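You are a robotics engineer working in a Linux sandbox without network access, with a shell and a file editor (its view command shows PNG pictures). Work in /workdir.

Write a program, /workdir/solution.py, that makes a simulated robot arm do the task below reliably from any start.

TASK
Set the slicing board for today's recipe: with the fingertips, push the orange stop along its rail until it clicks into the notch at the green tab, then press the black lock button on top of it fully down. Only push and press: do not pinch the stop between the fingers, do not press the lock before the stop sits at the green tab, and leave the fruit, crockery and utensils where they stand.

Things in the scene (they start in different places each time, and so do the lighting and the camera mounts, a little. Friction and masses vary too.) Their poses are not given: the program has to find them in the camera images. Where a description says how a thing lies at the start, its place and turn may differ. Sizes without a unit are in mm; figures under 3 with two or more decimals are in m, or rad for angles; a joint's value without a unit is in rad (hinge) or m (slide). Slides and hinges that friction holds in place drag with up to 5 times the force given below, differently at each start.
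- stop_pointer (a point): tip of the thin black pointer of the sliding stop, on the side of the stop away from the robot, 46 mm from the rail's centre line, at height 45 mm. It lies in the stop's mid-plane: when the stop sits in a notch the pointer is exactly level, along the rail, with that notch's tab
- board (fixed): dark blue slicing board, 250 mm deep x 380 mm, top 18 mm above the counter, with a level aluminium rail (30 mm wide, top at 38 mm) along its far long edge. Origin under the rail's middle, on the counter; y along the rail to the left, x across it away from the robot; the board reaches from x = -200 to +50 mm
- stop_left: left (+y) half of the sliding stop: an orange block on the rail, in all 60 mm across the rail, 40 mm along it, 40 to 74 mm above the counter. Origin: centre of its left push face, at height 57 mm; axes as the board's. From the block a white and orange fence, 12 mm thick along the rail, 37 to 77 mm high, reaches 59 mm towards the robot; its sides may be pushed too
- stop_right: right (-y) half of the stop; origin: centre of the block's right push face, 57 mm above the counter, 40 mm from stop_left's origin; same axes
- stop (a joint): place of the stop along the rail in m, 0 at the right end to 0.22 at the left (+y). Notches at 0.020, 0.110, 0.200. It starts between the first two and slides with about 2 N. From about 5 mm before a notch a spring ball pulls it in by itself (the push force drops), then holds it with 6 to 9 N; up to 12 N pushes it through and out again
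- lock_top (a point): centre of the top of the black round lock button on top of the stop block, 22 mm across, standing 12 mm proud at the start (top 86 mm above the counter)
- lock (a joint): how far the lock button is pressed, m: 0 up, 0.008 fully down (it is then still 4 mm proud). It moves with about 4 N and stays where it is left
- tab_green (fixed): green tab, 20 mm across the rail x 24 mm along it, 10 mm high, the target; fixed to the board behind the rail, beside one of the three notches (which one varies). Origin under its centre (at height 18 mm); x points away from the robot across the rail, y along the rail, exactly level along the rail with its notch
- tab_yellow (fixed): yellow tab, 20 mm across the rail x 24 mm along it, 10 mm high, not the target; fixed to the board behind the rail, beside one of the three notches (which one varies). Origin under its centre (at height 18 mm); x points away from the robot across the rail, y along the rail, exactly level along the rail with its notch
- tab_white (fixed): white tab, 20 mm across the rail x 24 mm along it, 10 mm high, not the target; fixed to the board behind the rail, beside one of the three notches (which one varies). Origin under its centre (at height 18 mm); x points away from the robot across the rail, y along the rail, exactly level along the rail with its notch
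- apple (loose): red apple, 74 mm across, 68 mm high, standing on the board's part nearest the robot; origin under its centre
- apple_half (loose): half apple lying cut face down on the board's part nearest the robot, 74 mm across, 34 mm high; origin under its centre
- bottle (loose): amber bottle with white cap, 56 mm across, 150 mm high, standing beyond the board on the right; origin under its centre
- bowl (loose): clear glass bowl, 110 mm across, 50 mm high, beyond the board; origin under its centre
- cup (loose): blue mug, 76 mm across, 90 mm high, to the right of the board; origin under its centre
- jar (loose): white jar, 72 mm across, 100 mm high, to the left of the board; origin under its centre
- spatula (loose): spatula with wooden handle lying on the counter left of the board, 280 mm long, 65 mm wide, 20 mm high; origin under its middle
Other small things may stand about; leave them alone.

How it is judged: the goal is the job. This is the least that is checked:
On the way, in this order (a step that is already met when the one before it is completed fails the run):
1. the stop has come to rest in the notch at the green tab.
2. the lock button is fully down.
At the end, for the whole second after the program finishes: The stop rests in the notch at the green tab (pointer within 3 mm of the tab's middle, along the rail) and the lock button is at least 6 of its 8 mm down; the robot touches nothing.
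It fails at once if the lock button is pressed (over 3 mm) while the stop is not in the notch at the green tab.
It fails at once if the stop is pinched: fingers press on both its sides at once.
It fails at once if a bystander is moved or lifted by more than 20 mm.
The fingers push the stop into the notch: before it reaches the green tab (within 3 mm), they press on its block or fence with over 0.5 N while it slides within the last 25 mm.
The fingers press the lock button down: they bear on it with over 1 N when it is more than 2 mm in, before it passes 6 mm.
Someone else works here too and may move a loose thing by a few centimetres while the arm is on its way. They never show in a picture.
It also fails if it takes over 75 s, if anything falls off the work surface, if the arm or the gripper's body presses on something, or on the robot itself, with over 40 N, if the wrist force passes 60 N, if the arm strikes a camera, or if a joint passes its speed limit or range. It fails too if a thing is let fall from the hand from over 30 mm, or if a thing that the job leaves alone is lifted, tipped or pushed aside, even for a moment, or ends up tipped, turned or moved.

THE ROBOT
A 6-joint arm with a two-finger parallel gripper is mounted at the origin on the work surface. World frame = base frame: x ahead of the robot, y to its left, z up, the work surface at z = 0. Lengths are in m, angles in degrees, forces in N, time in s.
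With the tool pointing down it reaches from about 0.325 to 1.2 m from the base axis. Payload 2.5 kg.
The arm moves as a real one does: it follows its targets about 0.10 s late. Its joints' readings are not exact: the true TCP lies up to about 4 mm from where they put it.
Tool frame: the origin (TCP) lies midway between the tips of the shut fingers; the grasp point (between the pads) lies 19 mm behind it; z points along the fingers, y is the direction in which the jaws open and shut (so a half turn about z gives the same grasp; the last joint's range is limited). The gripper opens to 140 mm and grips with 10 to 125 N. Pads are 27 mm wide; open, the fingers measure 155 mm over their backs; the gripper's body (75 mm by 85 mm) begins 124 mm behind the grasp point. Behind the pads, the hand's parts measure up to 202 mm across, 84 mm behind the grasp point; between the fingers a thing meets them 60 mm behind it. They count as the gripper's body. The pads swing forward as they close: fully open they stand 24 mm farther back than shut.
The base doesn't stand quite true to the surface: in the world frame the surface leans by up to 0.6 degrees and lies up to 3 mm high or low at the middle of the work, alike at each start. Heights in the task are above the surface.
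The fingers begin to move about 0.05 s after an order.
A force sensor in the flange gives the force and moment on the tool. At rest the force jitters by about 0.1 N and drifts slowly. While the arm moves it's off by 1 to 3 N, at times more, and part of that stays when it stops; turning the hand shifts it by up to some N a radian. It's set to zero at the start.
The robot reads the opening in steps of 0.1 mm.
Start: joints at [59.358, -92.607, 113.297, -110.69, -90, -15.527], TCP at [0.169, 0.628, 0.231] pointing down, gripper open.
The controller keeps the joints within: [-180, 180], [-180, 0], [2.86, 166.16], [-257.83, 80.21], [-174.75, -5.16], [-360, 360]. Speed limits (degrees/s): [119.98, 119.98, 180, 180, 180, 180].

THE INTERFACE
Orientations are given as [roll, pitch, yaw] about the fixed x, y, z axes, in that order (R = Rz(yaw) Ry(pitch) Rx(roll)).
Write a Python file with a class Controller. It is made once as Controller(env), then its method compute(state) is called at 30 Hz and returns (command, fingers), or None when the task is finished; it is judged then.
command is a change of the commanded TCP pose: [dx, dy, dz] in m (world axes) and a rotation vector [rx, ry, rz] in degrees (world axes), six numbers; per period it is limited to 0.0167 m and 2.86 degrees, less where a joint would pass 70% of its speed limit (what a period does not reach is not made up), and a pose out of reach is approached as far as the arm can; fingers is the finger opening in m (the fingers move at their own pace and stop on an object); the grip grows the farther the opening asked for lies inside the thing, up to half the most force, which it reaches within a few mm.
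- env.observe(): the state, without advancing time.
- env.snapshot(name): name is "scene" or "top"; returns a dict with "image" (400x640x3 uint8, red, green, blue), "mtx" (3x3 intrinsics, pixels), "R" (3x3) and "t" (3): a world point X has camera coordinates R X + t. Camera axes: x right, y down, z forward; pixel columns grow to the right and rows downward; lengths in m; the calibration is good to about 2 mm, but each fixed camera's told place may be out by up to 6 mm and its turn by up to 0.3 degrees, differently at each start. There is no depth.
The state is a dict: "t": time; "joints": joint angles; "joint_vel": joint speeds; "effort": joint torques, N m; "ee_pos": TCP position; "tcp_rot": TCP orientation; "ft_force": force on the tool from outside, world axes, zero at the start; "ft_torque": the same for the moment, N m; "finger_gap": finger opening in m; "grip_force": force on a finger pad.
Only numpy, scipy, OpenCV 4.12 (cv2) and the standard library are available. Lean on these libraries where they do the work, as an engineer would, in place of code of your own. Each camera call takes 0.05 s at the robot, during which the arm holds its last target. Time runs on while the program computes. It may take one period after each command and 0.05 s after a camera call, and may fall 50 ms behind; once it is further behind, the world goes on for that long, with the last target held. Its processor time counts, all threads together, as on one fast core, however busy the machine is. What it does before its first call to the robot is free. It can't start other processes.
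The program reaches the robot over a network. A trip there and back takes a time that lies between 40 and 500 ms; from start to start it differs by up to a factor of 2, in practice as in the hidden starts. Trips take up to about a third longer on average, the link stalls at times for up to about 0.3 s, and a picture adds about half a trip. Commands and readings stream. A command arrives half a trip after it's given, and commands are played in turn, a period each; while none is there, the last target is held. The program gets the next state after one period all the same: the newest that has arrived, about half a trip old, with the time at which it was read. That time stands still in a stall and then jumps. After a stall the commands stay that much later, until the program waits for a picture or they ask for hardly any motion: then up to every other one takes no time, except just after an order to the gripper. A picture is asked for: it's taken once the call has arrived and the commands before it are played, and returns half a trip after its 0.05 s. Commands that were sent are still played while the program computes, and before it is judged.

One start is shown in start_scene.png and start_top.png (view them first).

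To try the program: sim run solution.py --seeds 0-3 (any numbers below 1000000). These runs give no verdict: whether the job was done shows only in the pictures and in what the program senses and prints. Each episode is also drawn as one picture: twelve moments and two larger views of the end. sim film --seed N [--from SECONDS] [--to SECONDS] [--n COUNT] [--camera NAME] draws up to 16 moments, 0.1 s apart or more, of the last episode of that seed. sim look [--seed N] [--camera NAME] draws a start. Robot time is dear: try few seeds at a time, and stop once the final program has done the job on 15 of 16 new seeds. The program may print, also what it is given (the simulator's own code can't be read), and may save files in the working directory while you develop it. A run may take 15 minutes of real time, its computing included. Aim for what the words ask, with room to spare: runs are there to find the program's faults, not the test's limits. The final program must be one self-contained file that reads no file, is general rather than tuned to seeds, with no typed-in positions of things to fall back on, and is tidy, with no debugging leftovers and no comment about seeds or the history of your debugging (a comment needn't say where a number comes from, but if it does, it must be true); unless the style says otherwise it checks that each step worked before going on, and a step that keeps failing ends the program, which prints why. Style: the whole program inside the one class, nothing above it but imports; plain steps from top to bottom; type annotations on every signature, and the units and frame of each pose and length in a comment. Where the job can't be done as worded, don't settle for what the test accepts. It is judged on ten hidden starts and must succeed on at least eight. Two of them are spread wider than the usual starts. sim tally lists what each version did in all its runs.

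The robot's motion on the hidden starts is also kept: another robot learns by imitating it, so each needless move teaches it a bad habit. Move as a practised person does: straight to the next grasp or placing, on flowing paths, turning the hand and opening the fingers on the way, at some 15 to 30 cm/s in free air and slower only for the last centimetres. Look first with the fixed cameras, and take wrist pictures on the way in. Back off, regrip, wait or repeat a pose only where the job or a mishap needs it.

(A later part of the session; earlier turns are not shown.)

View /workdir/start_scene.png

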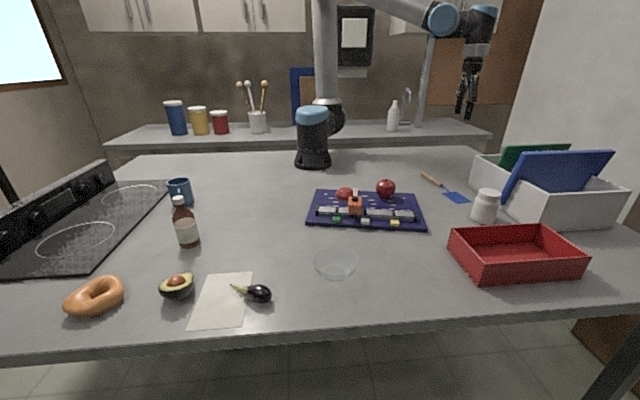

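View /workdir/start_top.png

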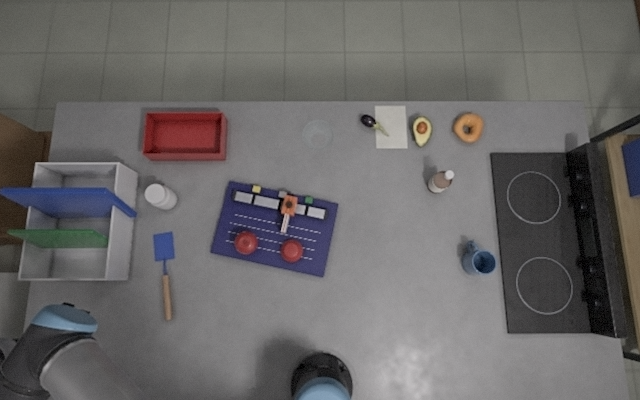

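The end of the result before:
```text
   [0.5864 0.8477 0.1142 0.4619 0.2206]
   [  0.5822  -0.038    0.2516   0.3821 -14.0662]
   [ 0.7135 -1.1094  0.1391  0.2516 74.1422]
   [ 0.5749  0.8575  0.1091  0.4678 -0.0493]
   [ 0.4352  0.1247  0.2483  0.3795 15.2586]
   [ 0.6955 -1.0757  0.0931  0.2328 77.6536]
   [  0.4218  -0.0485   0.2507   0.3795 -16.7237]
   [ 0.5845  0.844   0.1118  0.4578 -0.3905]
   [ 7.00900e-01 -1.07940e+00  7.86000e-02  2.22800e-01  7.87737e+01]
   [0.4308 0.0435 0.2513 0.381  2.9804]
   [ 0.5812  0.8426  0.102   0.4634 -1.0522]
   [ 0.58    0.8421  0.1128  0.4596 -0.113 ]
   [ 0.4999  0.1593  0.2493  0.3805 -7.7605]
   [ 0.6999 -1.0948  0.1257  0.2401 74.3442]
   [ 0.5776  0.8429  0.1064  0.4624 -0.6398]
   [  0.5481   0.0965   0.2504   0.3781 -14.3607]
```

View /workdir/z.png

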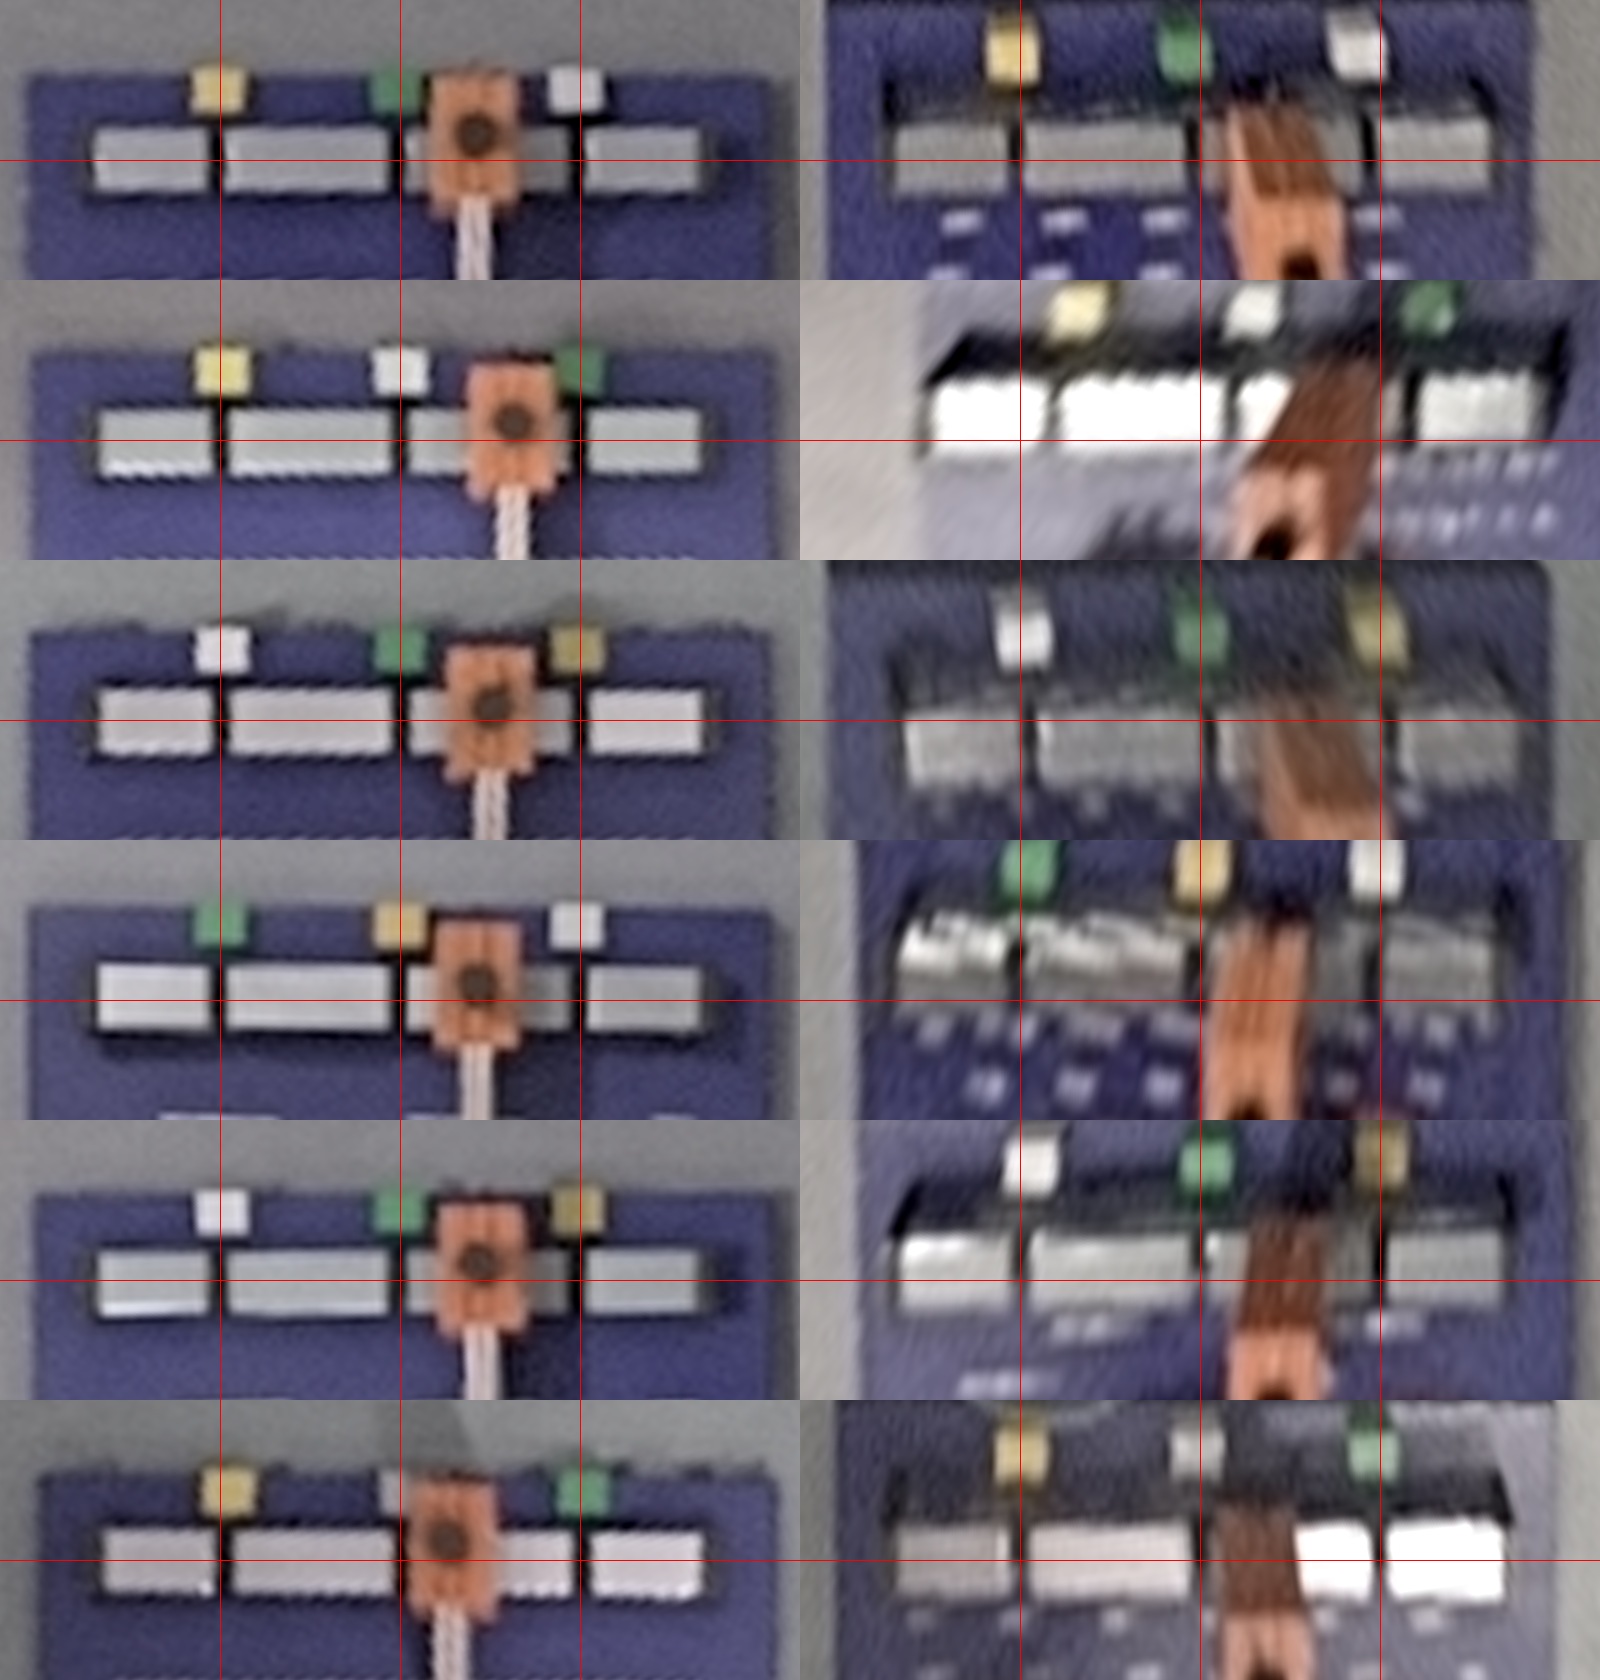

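```bash
cd /workdir; cat > exp.py <<'E'
import numpy as np, pickle, glob, cv2, sys
from scipy.spatial.transform import Rotation as Rot
from scipy.interpolate import BSpline
E
sed -n '4,/^if __name__/p' v.py | head -n -1 >> exp.py
cat >> exp.py <<'E'
class Controller:
    def __init__(self, env):
        self.env=env; self.s=env.observe(); self.cmd=self.s['ee_pos'].copy(); self.log=[]; self.pics=[]; self.ph='go'
        self.g=self.run()
    def compute(self,s):
        self.s=s; self.log.append((self.ph,self.cmd.copy(),dict(s)))
        r=next(self.g,None)
        if r is None:
            pickle.dump((self.b,self.log,self.pics),open('/workdir/data/e%d.pkl'%len(glob.glob('/workdir/data/e*.pkl')),'wb')); return None
        self.cmd+=r[:3]; return r,0.0
    def snap(self):
        self.pics.append({n:self.env.snapshot(n) for n in('top','scene')}); return self.pics[-1]
    def move(self,pts,T,rv=np.zeros(3)):
        P=np.array([self.cmd.copy()]+pts);k=min(3,len(P)-1)
        sp=BSpline(np.r_[[0]*k,np.linspace(0,1,len(P)-k+1),[1]*k],P,k)
        n=int(T*30);u=np.linspace(0,1,n+1);u=u*u*(3-2*u)
        for a,b in zip(u[:-1],u[1:]): yield np.r_[sp(b)-self.cmd,rv*(b-a)]
    def lin(self,d,v):
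        n=int(np.linalg.norm(d)/v*30)
        for i in range(n): yield np.r_[d/n,0,0,0]
    def wait(self,T):
        for i in range(int(T*30)): yield np.zeros(6)
    def run(self):
        c=self.snap()['top']; b=self.b=board(c)
        o=ortho(c,b,.07,(-.025,.025),(-.15,.15)).astype(float)
        m=((o[...,0]-o[...,2])>50)&(o[...,1]>o[...,2]); ys=.15-np.nonzero(m)[1].mean()*.0005
        g=[(lambda o:(o[...,1]-o[...,0]).mean())(ortho(c,b,.028,(.025,.045),(y-.01,y+.01)).astype(float)) for y in(-.09,0,.09)]
        yt=(np.argmax(g)-1)*.09; sg=np.sign(yt-ys); print(b,ys,yt)
        W=lambda y,z:b2w(b,np.array([0,y,z]))
        R0=Rot.from_euler('xyz',self.s['tcp_rot'],degrees=True);R1=Rot.from_euler('xyz',[np.pi,0,b[2]])
        y0=ys-sg*.05
        yield from self.move([W(y0,.23),W(y0,.15),W(y0,.054)],4.,(R1*R0.inv()).as_rotvec(degrees=True))
        yield from self.wait(.5); self.snap(); self.ph='push'
        e=W(sg,0)-W(0,0)
        yield from self.lin(e*(abs(yt-y0)-.028+.004),.03)
        self.ph='hold'
        yield from self.wait(.7); self.snap()
        self.ph='over'
        y1=yt-sg*.04
        yield from self.move([W(y1,.06),W(y1,.11),W(yt,.11)],1.2)
        yield from self.wait(.5); self.snap(); self.ph='press'
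        f0=self.s['ft_force'][2]
        while self.s['ft_force'][2]-f0<25 and self.cmd[2]>.066: yield np.array([0,0,-.008/30,0,0,0])
        self.ph='up'
        yield from self.move([W(yt,.15)],1.); yield from self.wait(.4);self.snap()
E
sim run exp.py --seeds 3
```

```text
seed 3: stopped at 20.01 s: the force at the wrist passed 60 N (20.01 s)
  peaks (forces smoothed over 0.04 s; joint_speed as a share of its limit): {'wrist_N': 61.76, 'joint_speed': 0.5}
  printed:
       [0.4308 0.0435 0.2513 0.381  2.9804]
       [ 0.5812  0.8426  0.102   0.4634 -1.0522]
    [0.50569333 0.04744635 0.05201792] -0.036610236220472464 0.09
seed 3 drawn, picture: /workdir/pics/film_7_3.png
1 run
```

View /workdir/pics/film_7_3.png

```bash
cd /workdir; ls data; sim film --seed 3 --from 18 --to 20 --n 4
```

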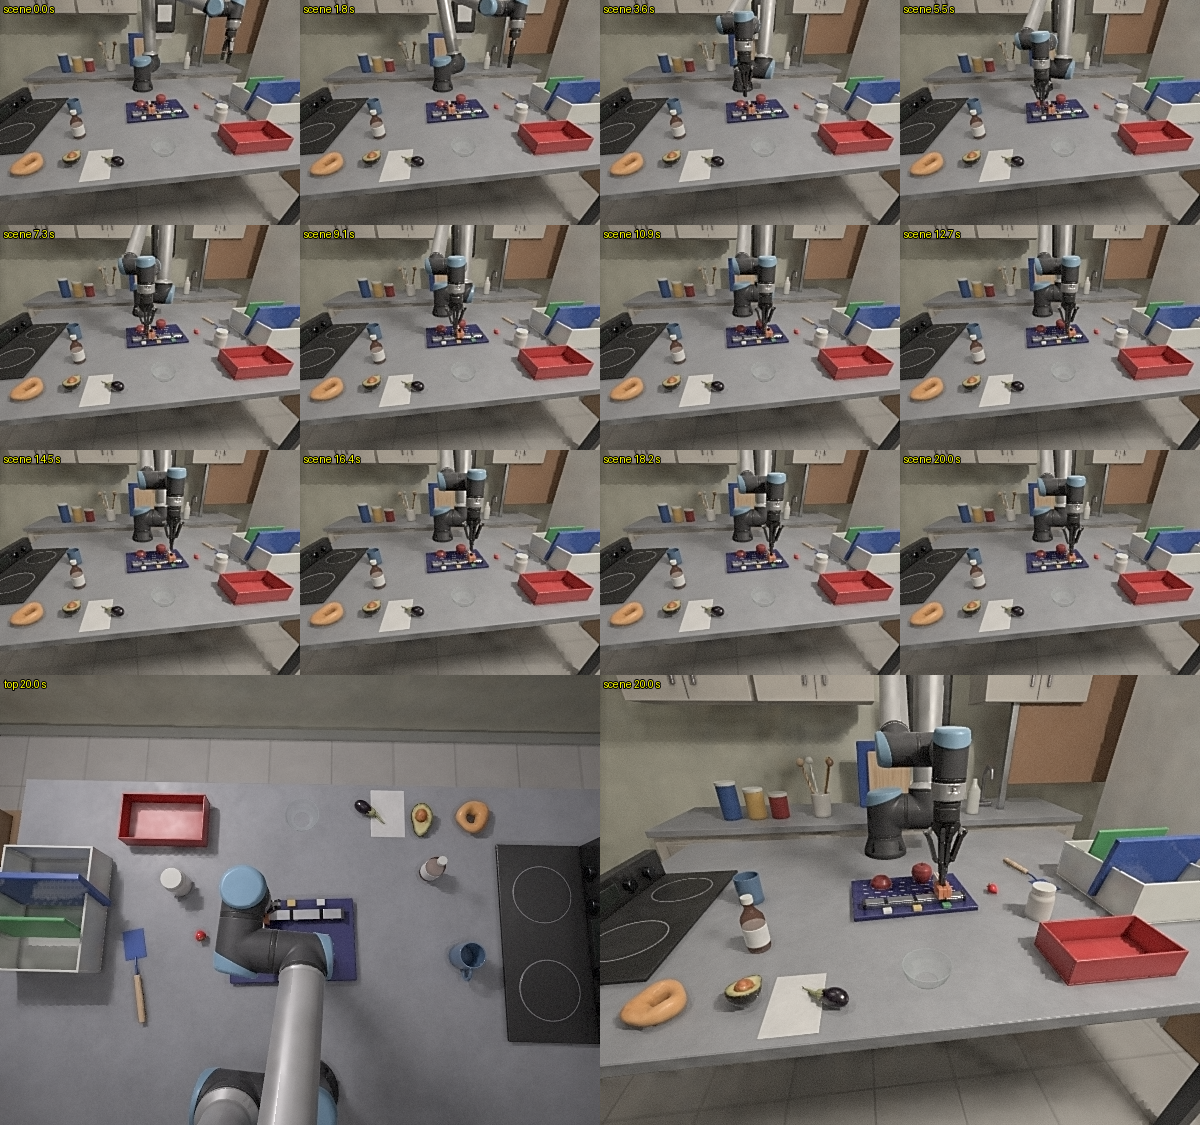

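```text
c0.pkl
c1.pkl
c2.pkl
c3.pkl
c4.pkl
c5.pkl
picture: /workdir/pics/part_0_3.png
```

```bash
cd /workdir; python3 - <<'E'
s=open('exp.py').read()
s=s.replace("""        if r is None:
            pickle.dump((self.b,self.log,self.pics),open('/workdir/data/e%d.pkl'%len(glob.glob('/workdir/data/e*.pkl')),'wb')); return None""","""        if r is None or (self.ph=='press' and len(self.log)%10==0):
            pickle.dump((self.b,self.log,self.pics),open('/workdir/data/e.pkl','wb'))
        if r is None: return None""")
s=s.replace("W(y1,.11),W(yt,.11)","W(y1,.1),W(yt,.1)").replace("-.008/30","-.003/30")
open('exp.py','w').write(s)
E
sim run exp.py --seeds 3
cat > pl.py <<'E'
import pickle,numpy as np,sys
import matplotlib; matplotlib.use('Agg'); import matplotlib.pyplot as plt
b,log,pics=pickle.load(open('data/e.pkl','rb'))
ph=np.array([l[0] for l in log]);cmd=np.array([l[1] for l in log]);g=lambda k:np.array([l[2][k] for l in log])
t,p,f,m=g('t'),g('ee_pos'),g('ft_force'),g('ft_torque');e=np.array([-np.sin(b[2]),np.cos(b[2]),0])
fig,a=plt.subplots(5,1,figsize=(15,15))
a[0].plot(t,f);k=(ph=='push')|(ph=='hold');y=(p-[b[0],b[1],0])@e*1e3
a[1].plot(y[k],f[k]@e,'.-');k=(ph=='press')|(ph=='up');k&=p[:,2]<.1;a[2].plot(p[k,2]*1e3,f[k,2],'.-');a[2].plot(cmd[k,2]*1e3,f[k,2],'.-')
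a[3].plot(t,(cmd-p)*1e3);a[3].set_ylim(-12,12);a[4].plot(t,m);a[4].plot(t,g('finger_gap')*1e3);a[4].set_ylim(-3,3)
for x in a:x.grid()
plt.tight_layout();plt.savefig('z.png')
E
python3 pl.py
```

```text
seed 3: ran (27.32 s)
  peaks (forces smoothed over 0.04 s; joint_speed as a share of its limit): {'wrist_N': 56.25, 'joint_speed': 0.5}
  printed:
       [0.4308 0.0435 0.2513 0.381  2.9804]
       [ 0.5812  0.8426  0.102   0.4634 -1.0522]
    [0.50569333 0.04744635 0.05201792] -0.036610236220472464 0.09
seed 3 drawn, picture: /workdir/pics/film_8_3.png
1 run
Traceback (most recent call last):
  File "/workdir/pl.py", line 2, in <module>
    import matplotlib; matplotlib.use('Agg'); import matplotlib.pyplot as plt
    ^^^^^^^^^^^^^^^^^
ModuleNotFoundError: No module named 'matplotlib'
```

```bash
cd /workdir; cp data/e.pkl data/e3.pkl; cat > plot.py <<'E'
import cv2,numpy as np
def panel(series,title='',W=1400,H=300,yl=None):
    im=np.full((H,W,3),255,np.uint8);xs=np.concatenate([s[0] for s in series]);ys=np.concatenate([s[1] for s in series])
    x0,x1=xs.min(),xs.max()+1e-9;y0,y1=yl or (ys.min(),ys.max()+1e-9)
    fx=lambda x:50+(x-x0)/(x1-x0)*(W-60);fy=lambda y:H-20-(y-y0)/(y1-y0)*(H-30)
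    def ticks(a,b,n):
        s=(b-a)/n;p=10**np.floor(np.log10(s));s=p*min(k for k in(1,2,5,10) if k*p>=s);return np.arange(np.ceil(a/s)*s,b,s)
    for x in ticks(x0,x1,25): cv2.line(im,(int(fx(x)),0),(int(fx(x)),H-20),(225,)*3);cv2.putText(im,'%g'%round(x,4),(int(fx(x))-10,H-5),0,.4,(0,0,0))
    for y in ticks(y0,y1,10): cv2.line(im,(50,int(fy(y))),(W,int(fy(y))),(225,)*3);cv2.putText(im,'%g'%round(y,4),(2,int(fy(y))+4),0,.4,(0,0,0))
    for (x,y),c in zip(series,[(0,0,220),(0,150,0),(220,0,0),(0,0,0),(200,0,200),(0,160,200)]*5):
        P=np.c_[fx(x),np.clip(fy(y),-50,H+50)].astype(np.int32);cv2.polylines(im,[P],False,c,1,cv2.LINE_AA)
        if len(P)<400:
            for q in P: cv2.circle(im,tuple(map(int,q)),1,c,-1)
    cv2.putText(im,title,(60,20),0,.6,(0,0,0));return im
E
cat > pl.py <<'E'
import pickle,numpy as np,sys,cv2
from plot import panel
b,log,pics=pickle.load(open('data/e3.pkl','rb'))
ph=np.array([l[0] for l in log]);cmd=np.array([l[1] for l in log]);g=lambda k:np.array([l[2][k] for l in log])
t,p,f,m=g('t'),g('ee_pos'),g('ft_force'),g('ft_torque');e=np.array([-np.sin(b[2]),np.cos(b[2]),0])
y=(p-[b[0],b[1],0])@e*1e3;k=(ph=='push')|(ph=='hold');j=((ph=='press')|(ph=='up'))&(p[:,2]<.1)
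cv2.imwrite('z.png',np.vstack([panel([(t,f[:,i]) for i in range(3)],'F',yl=(-15,15)),panel([(y[k],f[k]@e)],'push'),panel([(p[j,2]*1e3,f[j,2]),(cmd[j,2]*1e3,f[j,2])],'press'),panel([(t,(cmd-p)[:,i]*1e3) for i in range(3)],'lag',yl=(-10,10)),panel([(t,m[:,i]) for i in range(3)]+[(t,g('finger_gap')*1e3)],'M',yl=(-3,3))]))
np.set_printoptions(precision=2,suppress=True,linewidth=150)
i=np.argmax(f[:,2])
for q in range(i-22,i+12): print(round(t[q],3),cmd[q]*1e3,p[q]*1e3,f[q],m[q],g('finger_gap')[q])
s=[]
for d in pics:
    c=d['scene'];s.append(cv2.resize(c['image'][100:240,290:410,::-1],None,fx=3.3,fy=3.3,interpolation=cv2.INTER_CUBIC))
cv2.imwrite('z2.png',np.vstack([np.hstack(s),np.hstack([cv2.resize(d['top']['image'][130:270,220:340,::-1],None,fx=3.3,fy=3.3,interpolation=cv2.INTER_CUBIC) for d in pics])]))
E
python3 pl.py
```

View /workdir/z.png

View /workdir/z2.png

```text
23.25 [501.01 137.32  75.9 ] [501.12 137.32  77.31] [-5.84 -1.28 11.04] [ 0.03  2.3  -0.  ] 0.0
23.283 [501.01 137.32  75.8 ] [501.12 137.32  77.21] [-5.52 -1.42 11.02] [ 0.03  2.3  -0.01] 0.0
23.317 [501.01 137.32  75.7 ] [501.13 137.32  77.11] [-5.37 -1.48 11.34] [ 0.03  2.29 -0.01] 0.0
23.325 [501.01 137.32  75.6 ] [501.11 137.32  77.07] [-5.55 -1.54 11.21] [ 0.03  2.3  -0.01] 0.0
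23.358 [501.01 137.32  75.5 ] [501.12 137.32  76.98] [-5.33 -1.52 11.08] [ 0.03  2.3  -0.01] 0.0
23.408 [501.01 137.32  75.4 ] [501.11 137.32  76.81] [-5.8  -1.61 10.99] [ 0.03  2.31 -0.01] 0.0
23.442 [501.01 137.32  75.3 ] [501.11 137.32  76.72] [-5.41 -1.41 11.2 ] [ 0.03  2.31 -0.01] 0.0
23.483 [501.01 137.32  75.2 ] [501.11 137.32  76.6 ] [-6.6  -1.28 13.49] [ 0.05  2.61 -0.  ] 0.0
23.517 [501.01 137.32  75.1 ] [501.16 137.31  76.57] [-8.44 -1.56 16.58] [ 0.05  3.36 -0.01] 0.0
23.542 [501.01 137.32  75.  ] [501.16 137.31  76.52] [-9.77 -1.37 18.65] [ 0.06  3.77 -0.01] 0.0
23.575 [501.01 137.32  74.9 ] [501.18 137.32  76.49] [-11.28  -1.4   21.15] [ 0.06  4.31 -0.01] 0.0
23.608 [501.01 137.32  74.8 ] [501.21 137.31  76.45] [-12.66  -1.67  23.81] [ 0.05  4.83 -0.01] 0.0
23.633 [501.01 137.32  74.7 ] [501.23 137.31  76.43] [-13.86  -1.59  25.82] [ 0.05  5.23 -0.01] 0.0
23.667 [501.01 137.32  74.95] [501.25 137.31  76.4 ] [-15.46  -1.46  28.04] [ 0.06  5.73 -0.01] 0.0
23.708 [501.01 137.32  75.66] [501.28 137.3   76.36] [-17.25  -1.6   31.12] [ 0.06  6.39 -0.  ] 0.0
23.717 [501.01 137.32  76.81] [501.29 137.31  76.35] [-17.67  -1.32  31.83] [ 0.05  6.51 -0.  ] 0.0
23.75 [501.01 137.32  78.36] [501.3  137.32  76.31] [-19.04  -1.31  34.38] [0.05 7.03 0.  ] 0.0
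23.817 [501.01 137.32  80.28] [501.35 137.3   76.24] [-21.83  -1.15  39.57] [0.04 8.05 0.01] 0.0
23.85 [501.01 137.32  82.53] [501.38 137.31  76.21] [-23.55  -1.5   41.98] [ 0.04  8.56 -0.  ] 0.0
23.867 [501.01 137.32  85.09] [501.38 137.31  76.19] [-23.94  -1.37  43.49] [ 0.04  8.82 -0.  ] 0.0
23.892 [501.01 137.32  87.91] [501.4  137.3   76.16] [-24.86  -1.12  44.99] [0.04 9.21 0.  ] 0.0
23.95 [501.01 137.32  90.96] [501.43 137.3   76.09] [-27.94  -1.38  49.86] [ 0.03 10.09  0.01] 0.0
23.967 [501.01 137.32  94.22] [501.45 137.3   76.1 ] [-27.96  -1.47  50.34] [ 0.03 10.26  0.  ] 0.0
24.0 [501.01 137.32  97.65] [501.44 137.31  76.14] [-26.68  -1.43  46.92] [0.03 9.79 0.  ] 0.0
24.042 [501.01 137.32 101.21] [501.27 137.33  76.31] [-17.38  -1.45  27.97] [-0.    6.52 -0.  ] 0.0
24.067 [501.01 137.32 104.86] [501.17 137.33  76.54] [-8.95 -1.29 12.6 ] [-0.04  3.48 -0.01] 0.0
24.092 [501.01 137.32 108.59] [501.04 137.34  76.89] [ 0.49 -1.43 -1.19] [-0.   -0.   -0.01] 0.0
24.15 [501.01 137.32 112.35] [500.92 137.35  78.8 ] [-0.08 -1.67 -1.34] [-0.01  0.01 -0.01] 0.0
24.175 [501.01 137.32 116.11] [500.88 137.34  80.06] [ 0.29 -1.54 -1.12] [-0.01  0.01 -0.01] 0.0
24.208 [501.01 137.32 119.84] [500.87 137.33  82.11] [ 0.68 -1.56 -1.08] [-0.01  0.01 -0.01] 0.0
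24.242 [501.01 137.32 123.49] [500.87 137.33  84.48] [ 0.34 -1.12 -0.81] [-0.01  0.01 -0.01] 0.0
24.283 [501.01 137.32 127.05] [500.89 137.32  87.86] [ 0.72 -1.46 -1.02] [-0.02 -0.   -0.01] 0.0
24.317 [501.01 137.32 130.48] [500.92 137.32  90.85] [ 0.79 -1.7  -1.09] [-0.01 -0.   -0.02] 0.0
24.342 [501.01 137.32 133.74] [500.92 137.32  93.23] [ 0.45 -1.45 -1.77] [-0.01  0.01 -0.02] 0.0
```

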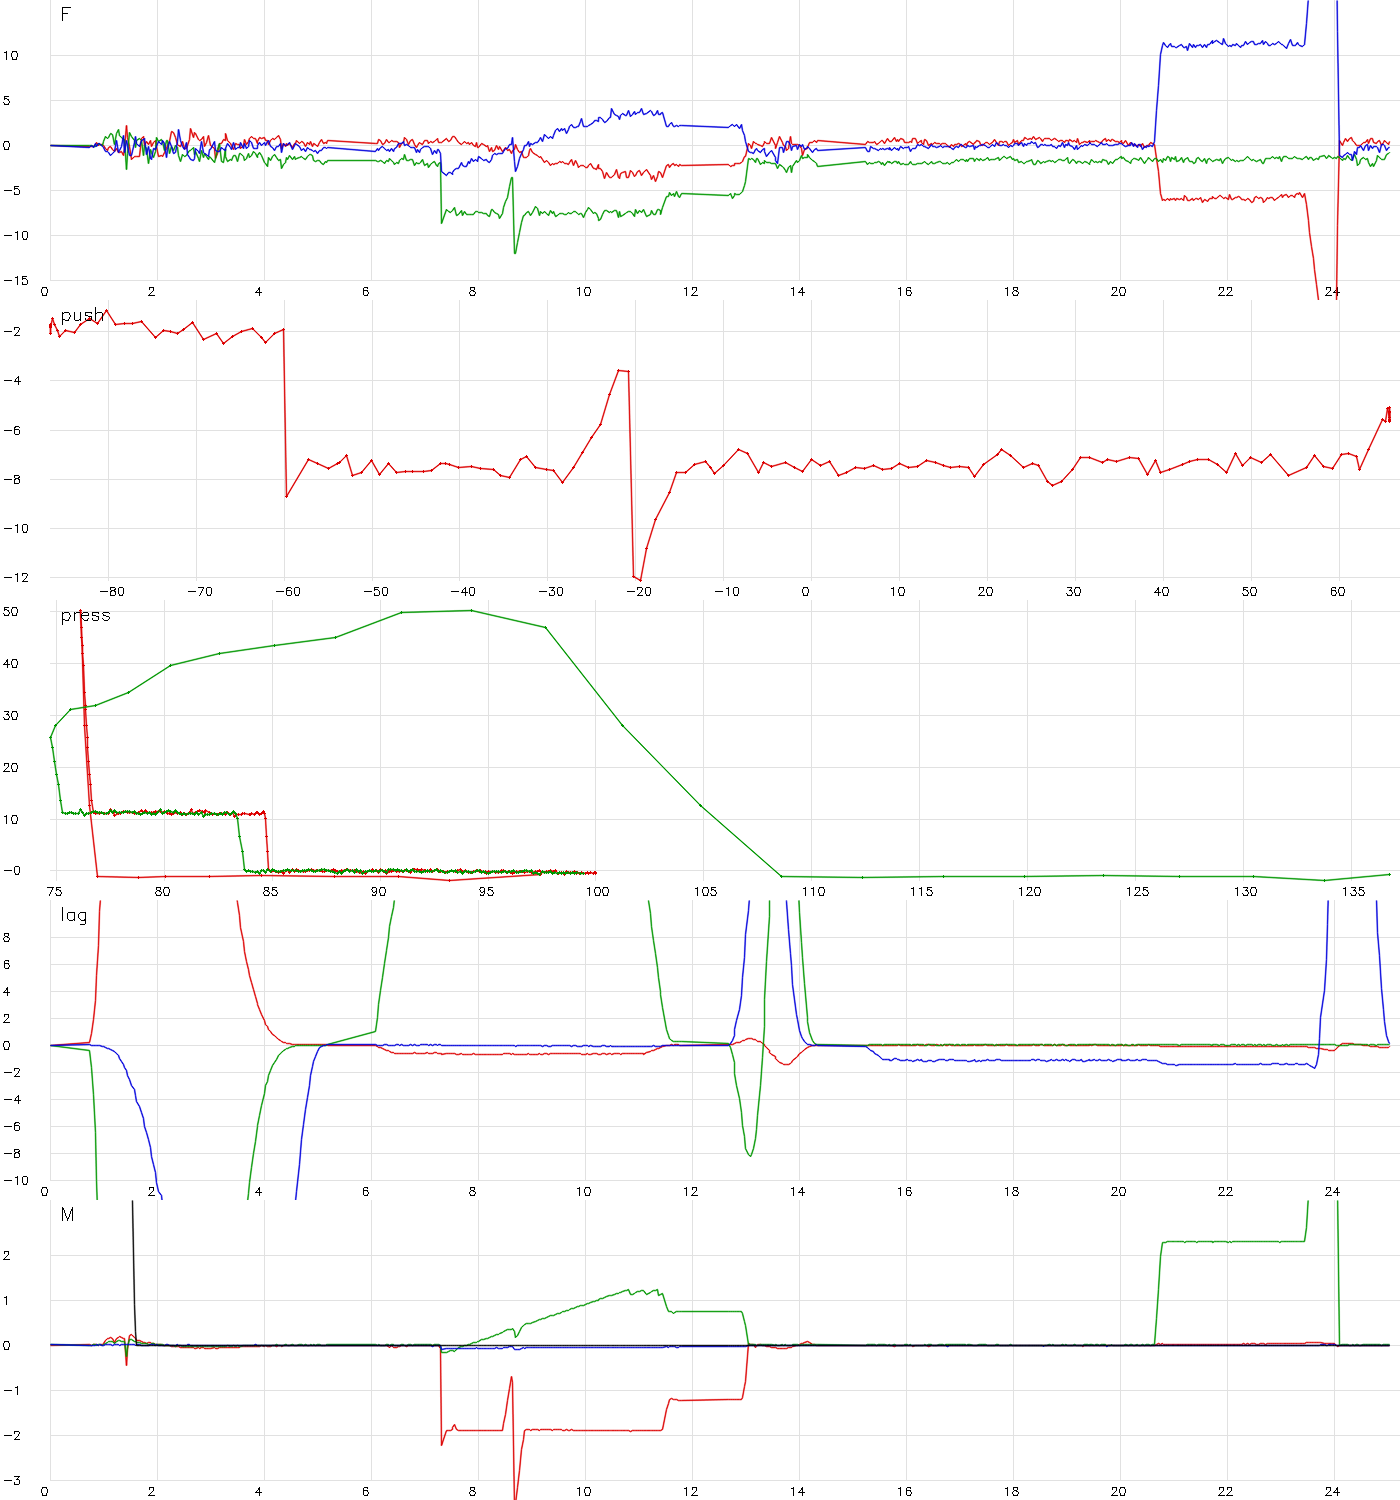

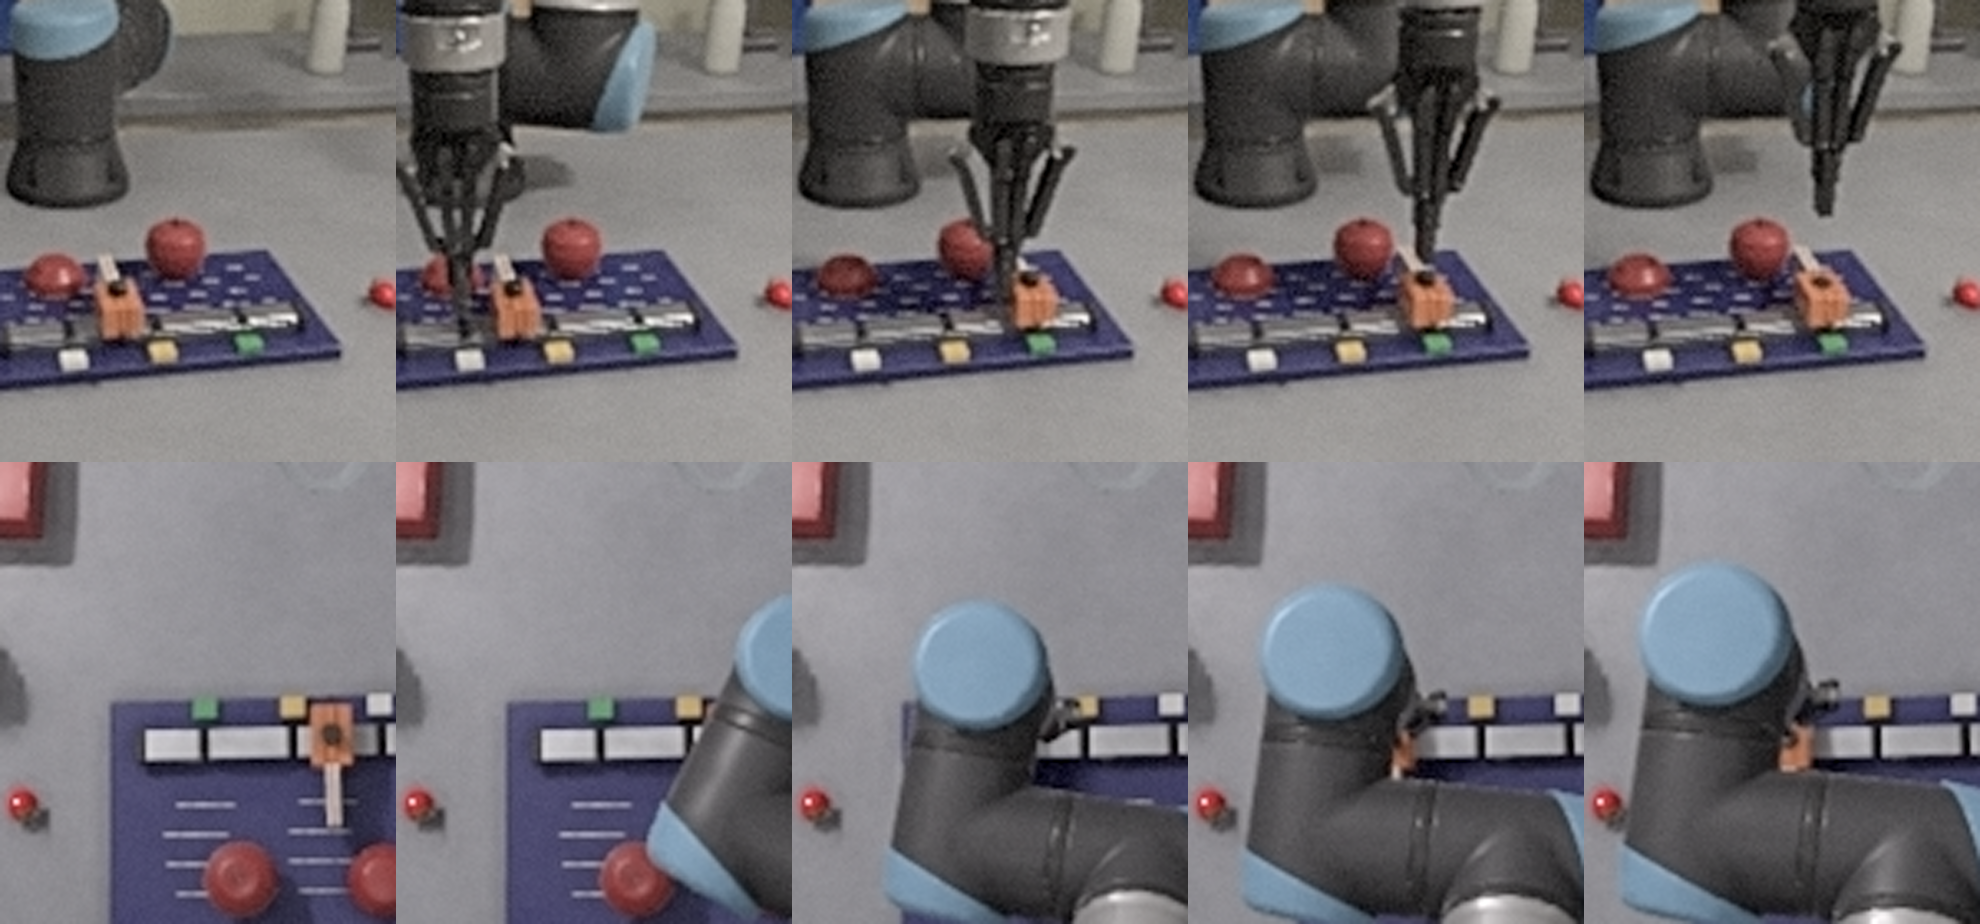

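```bash
cd /workdir; mkdir -p tops; for s in $(seq 100 179); do p=$(sim look --seed $s --camera top | sed 's/picture: //'); mv $p tops/$s.png; done; python3 - <<'E'
import cv2,numpy as np,glob,pickle
ims=[cv2.imread(f) for f in sorted(glob.glob('tops/*.png'))];print(ims[0].shape,len(ims))
cv2.imwrite('z.png',np.vstack([np.hstack([i[120:330,190:420] for i in ims[r*8:r*8+8]]) for r in range(10)]))
b,log,pics=pickle.load(open('data/e3.pkl','rb'))
t=np.array([l[2]['t'] for l in log]);d=np.diff(t);print([(round(a,2),round(b,2)) for a,b in zip(t,d) if b>.08],(d==0).sum(),len(d))
E
```

View /workdir/z.png

```text
(400, 640, 3) 80
[(np.float64(0.0), np.float64(0.74)), (np.float64(5.19), np.float64(0.89)), (np.float64(7.32), np.float64(0.09)), (np.float64(11.8), np.float64(0.88)), (np.float64(14.35), np.float64(0.89))] 4 654
```

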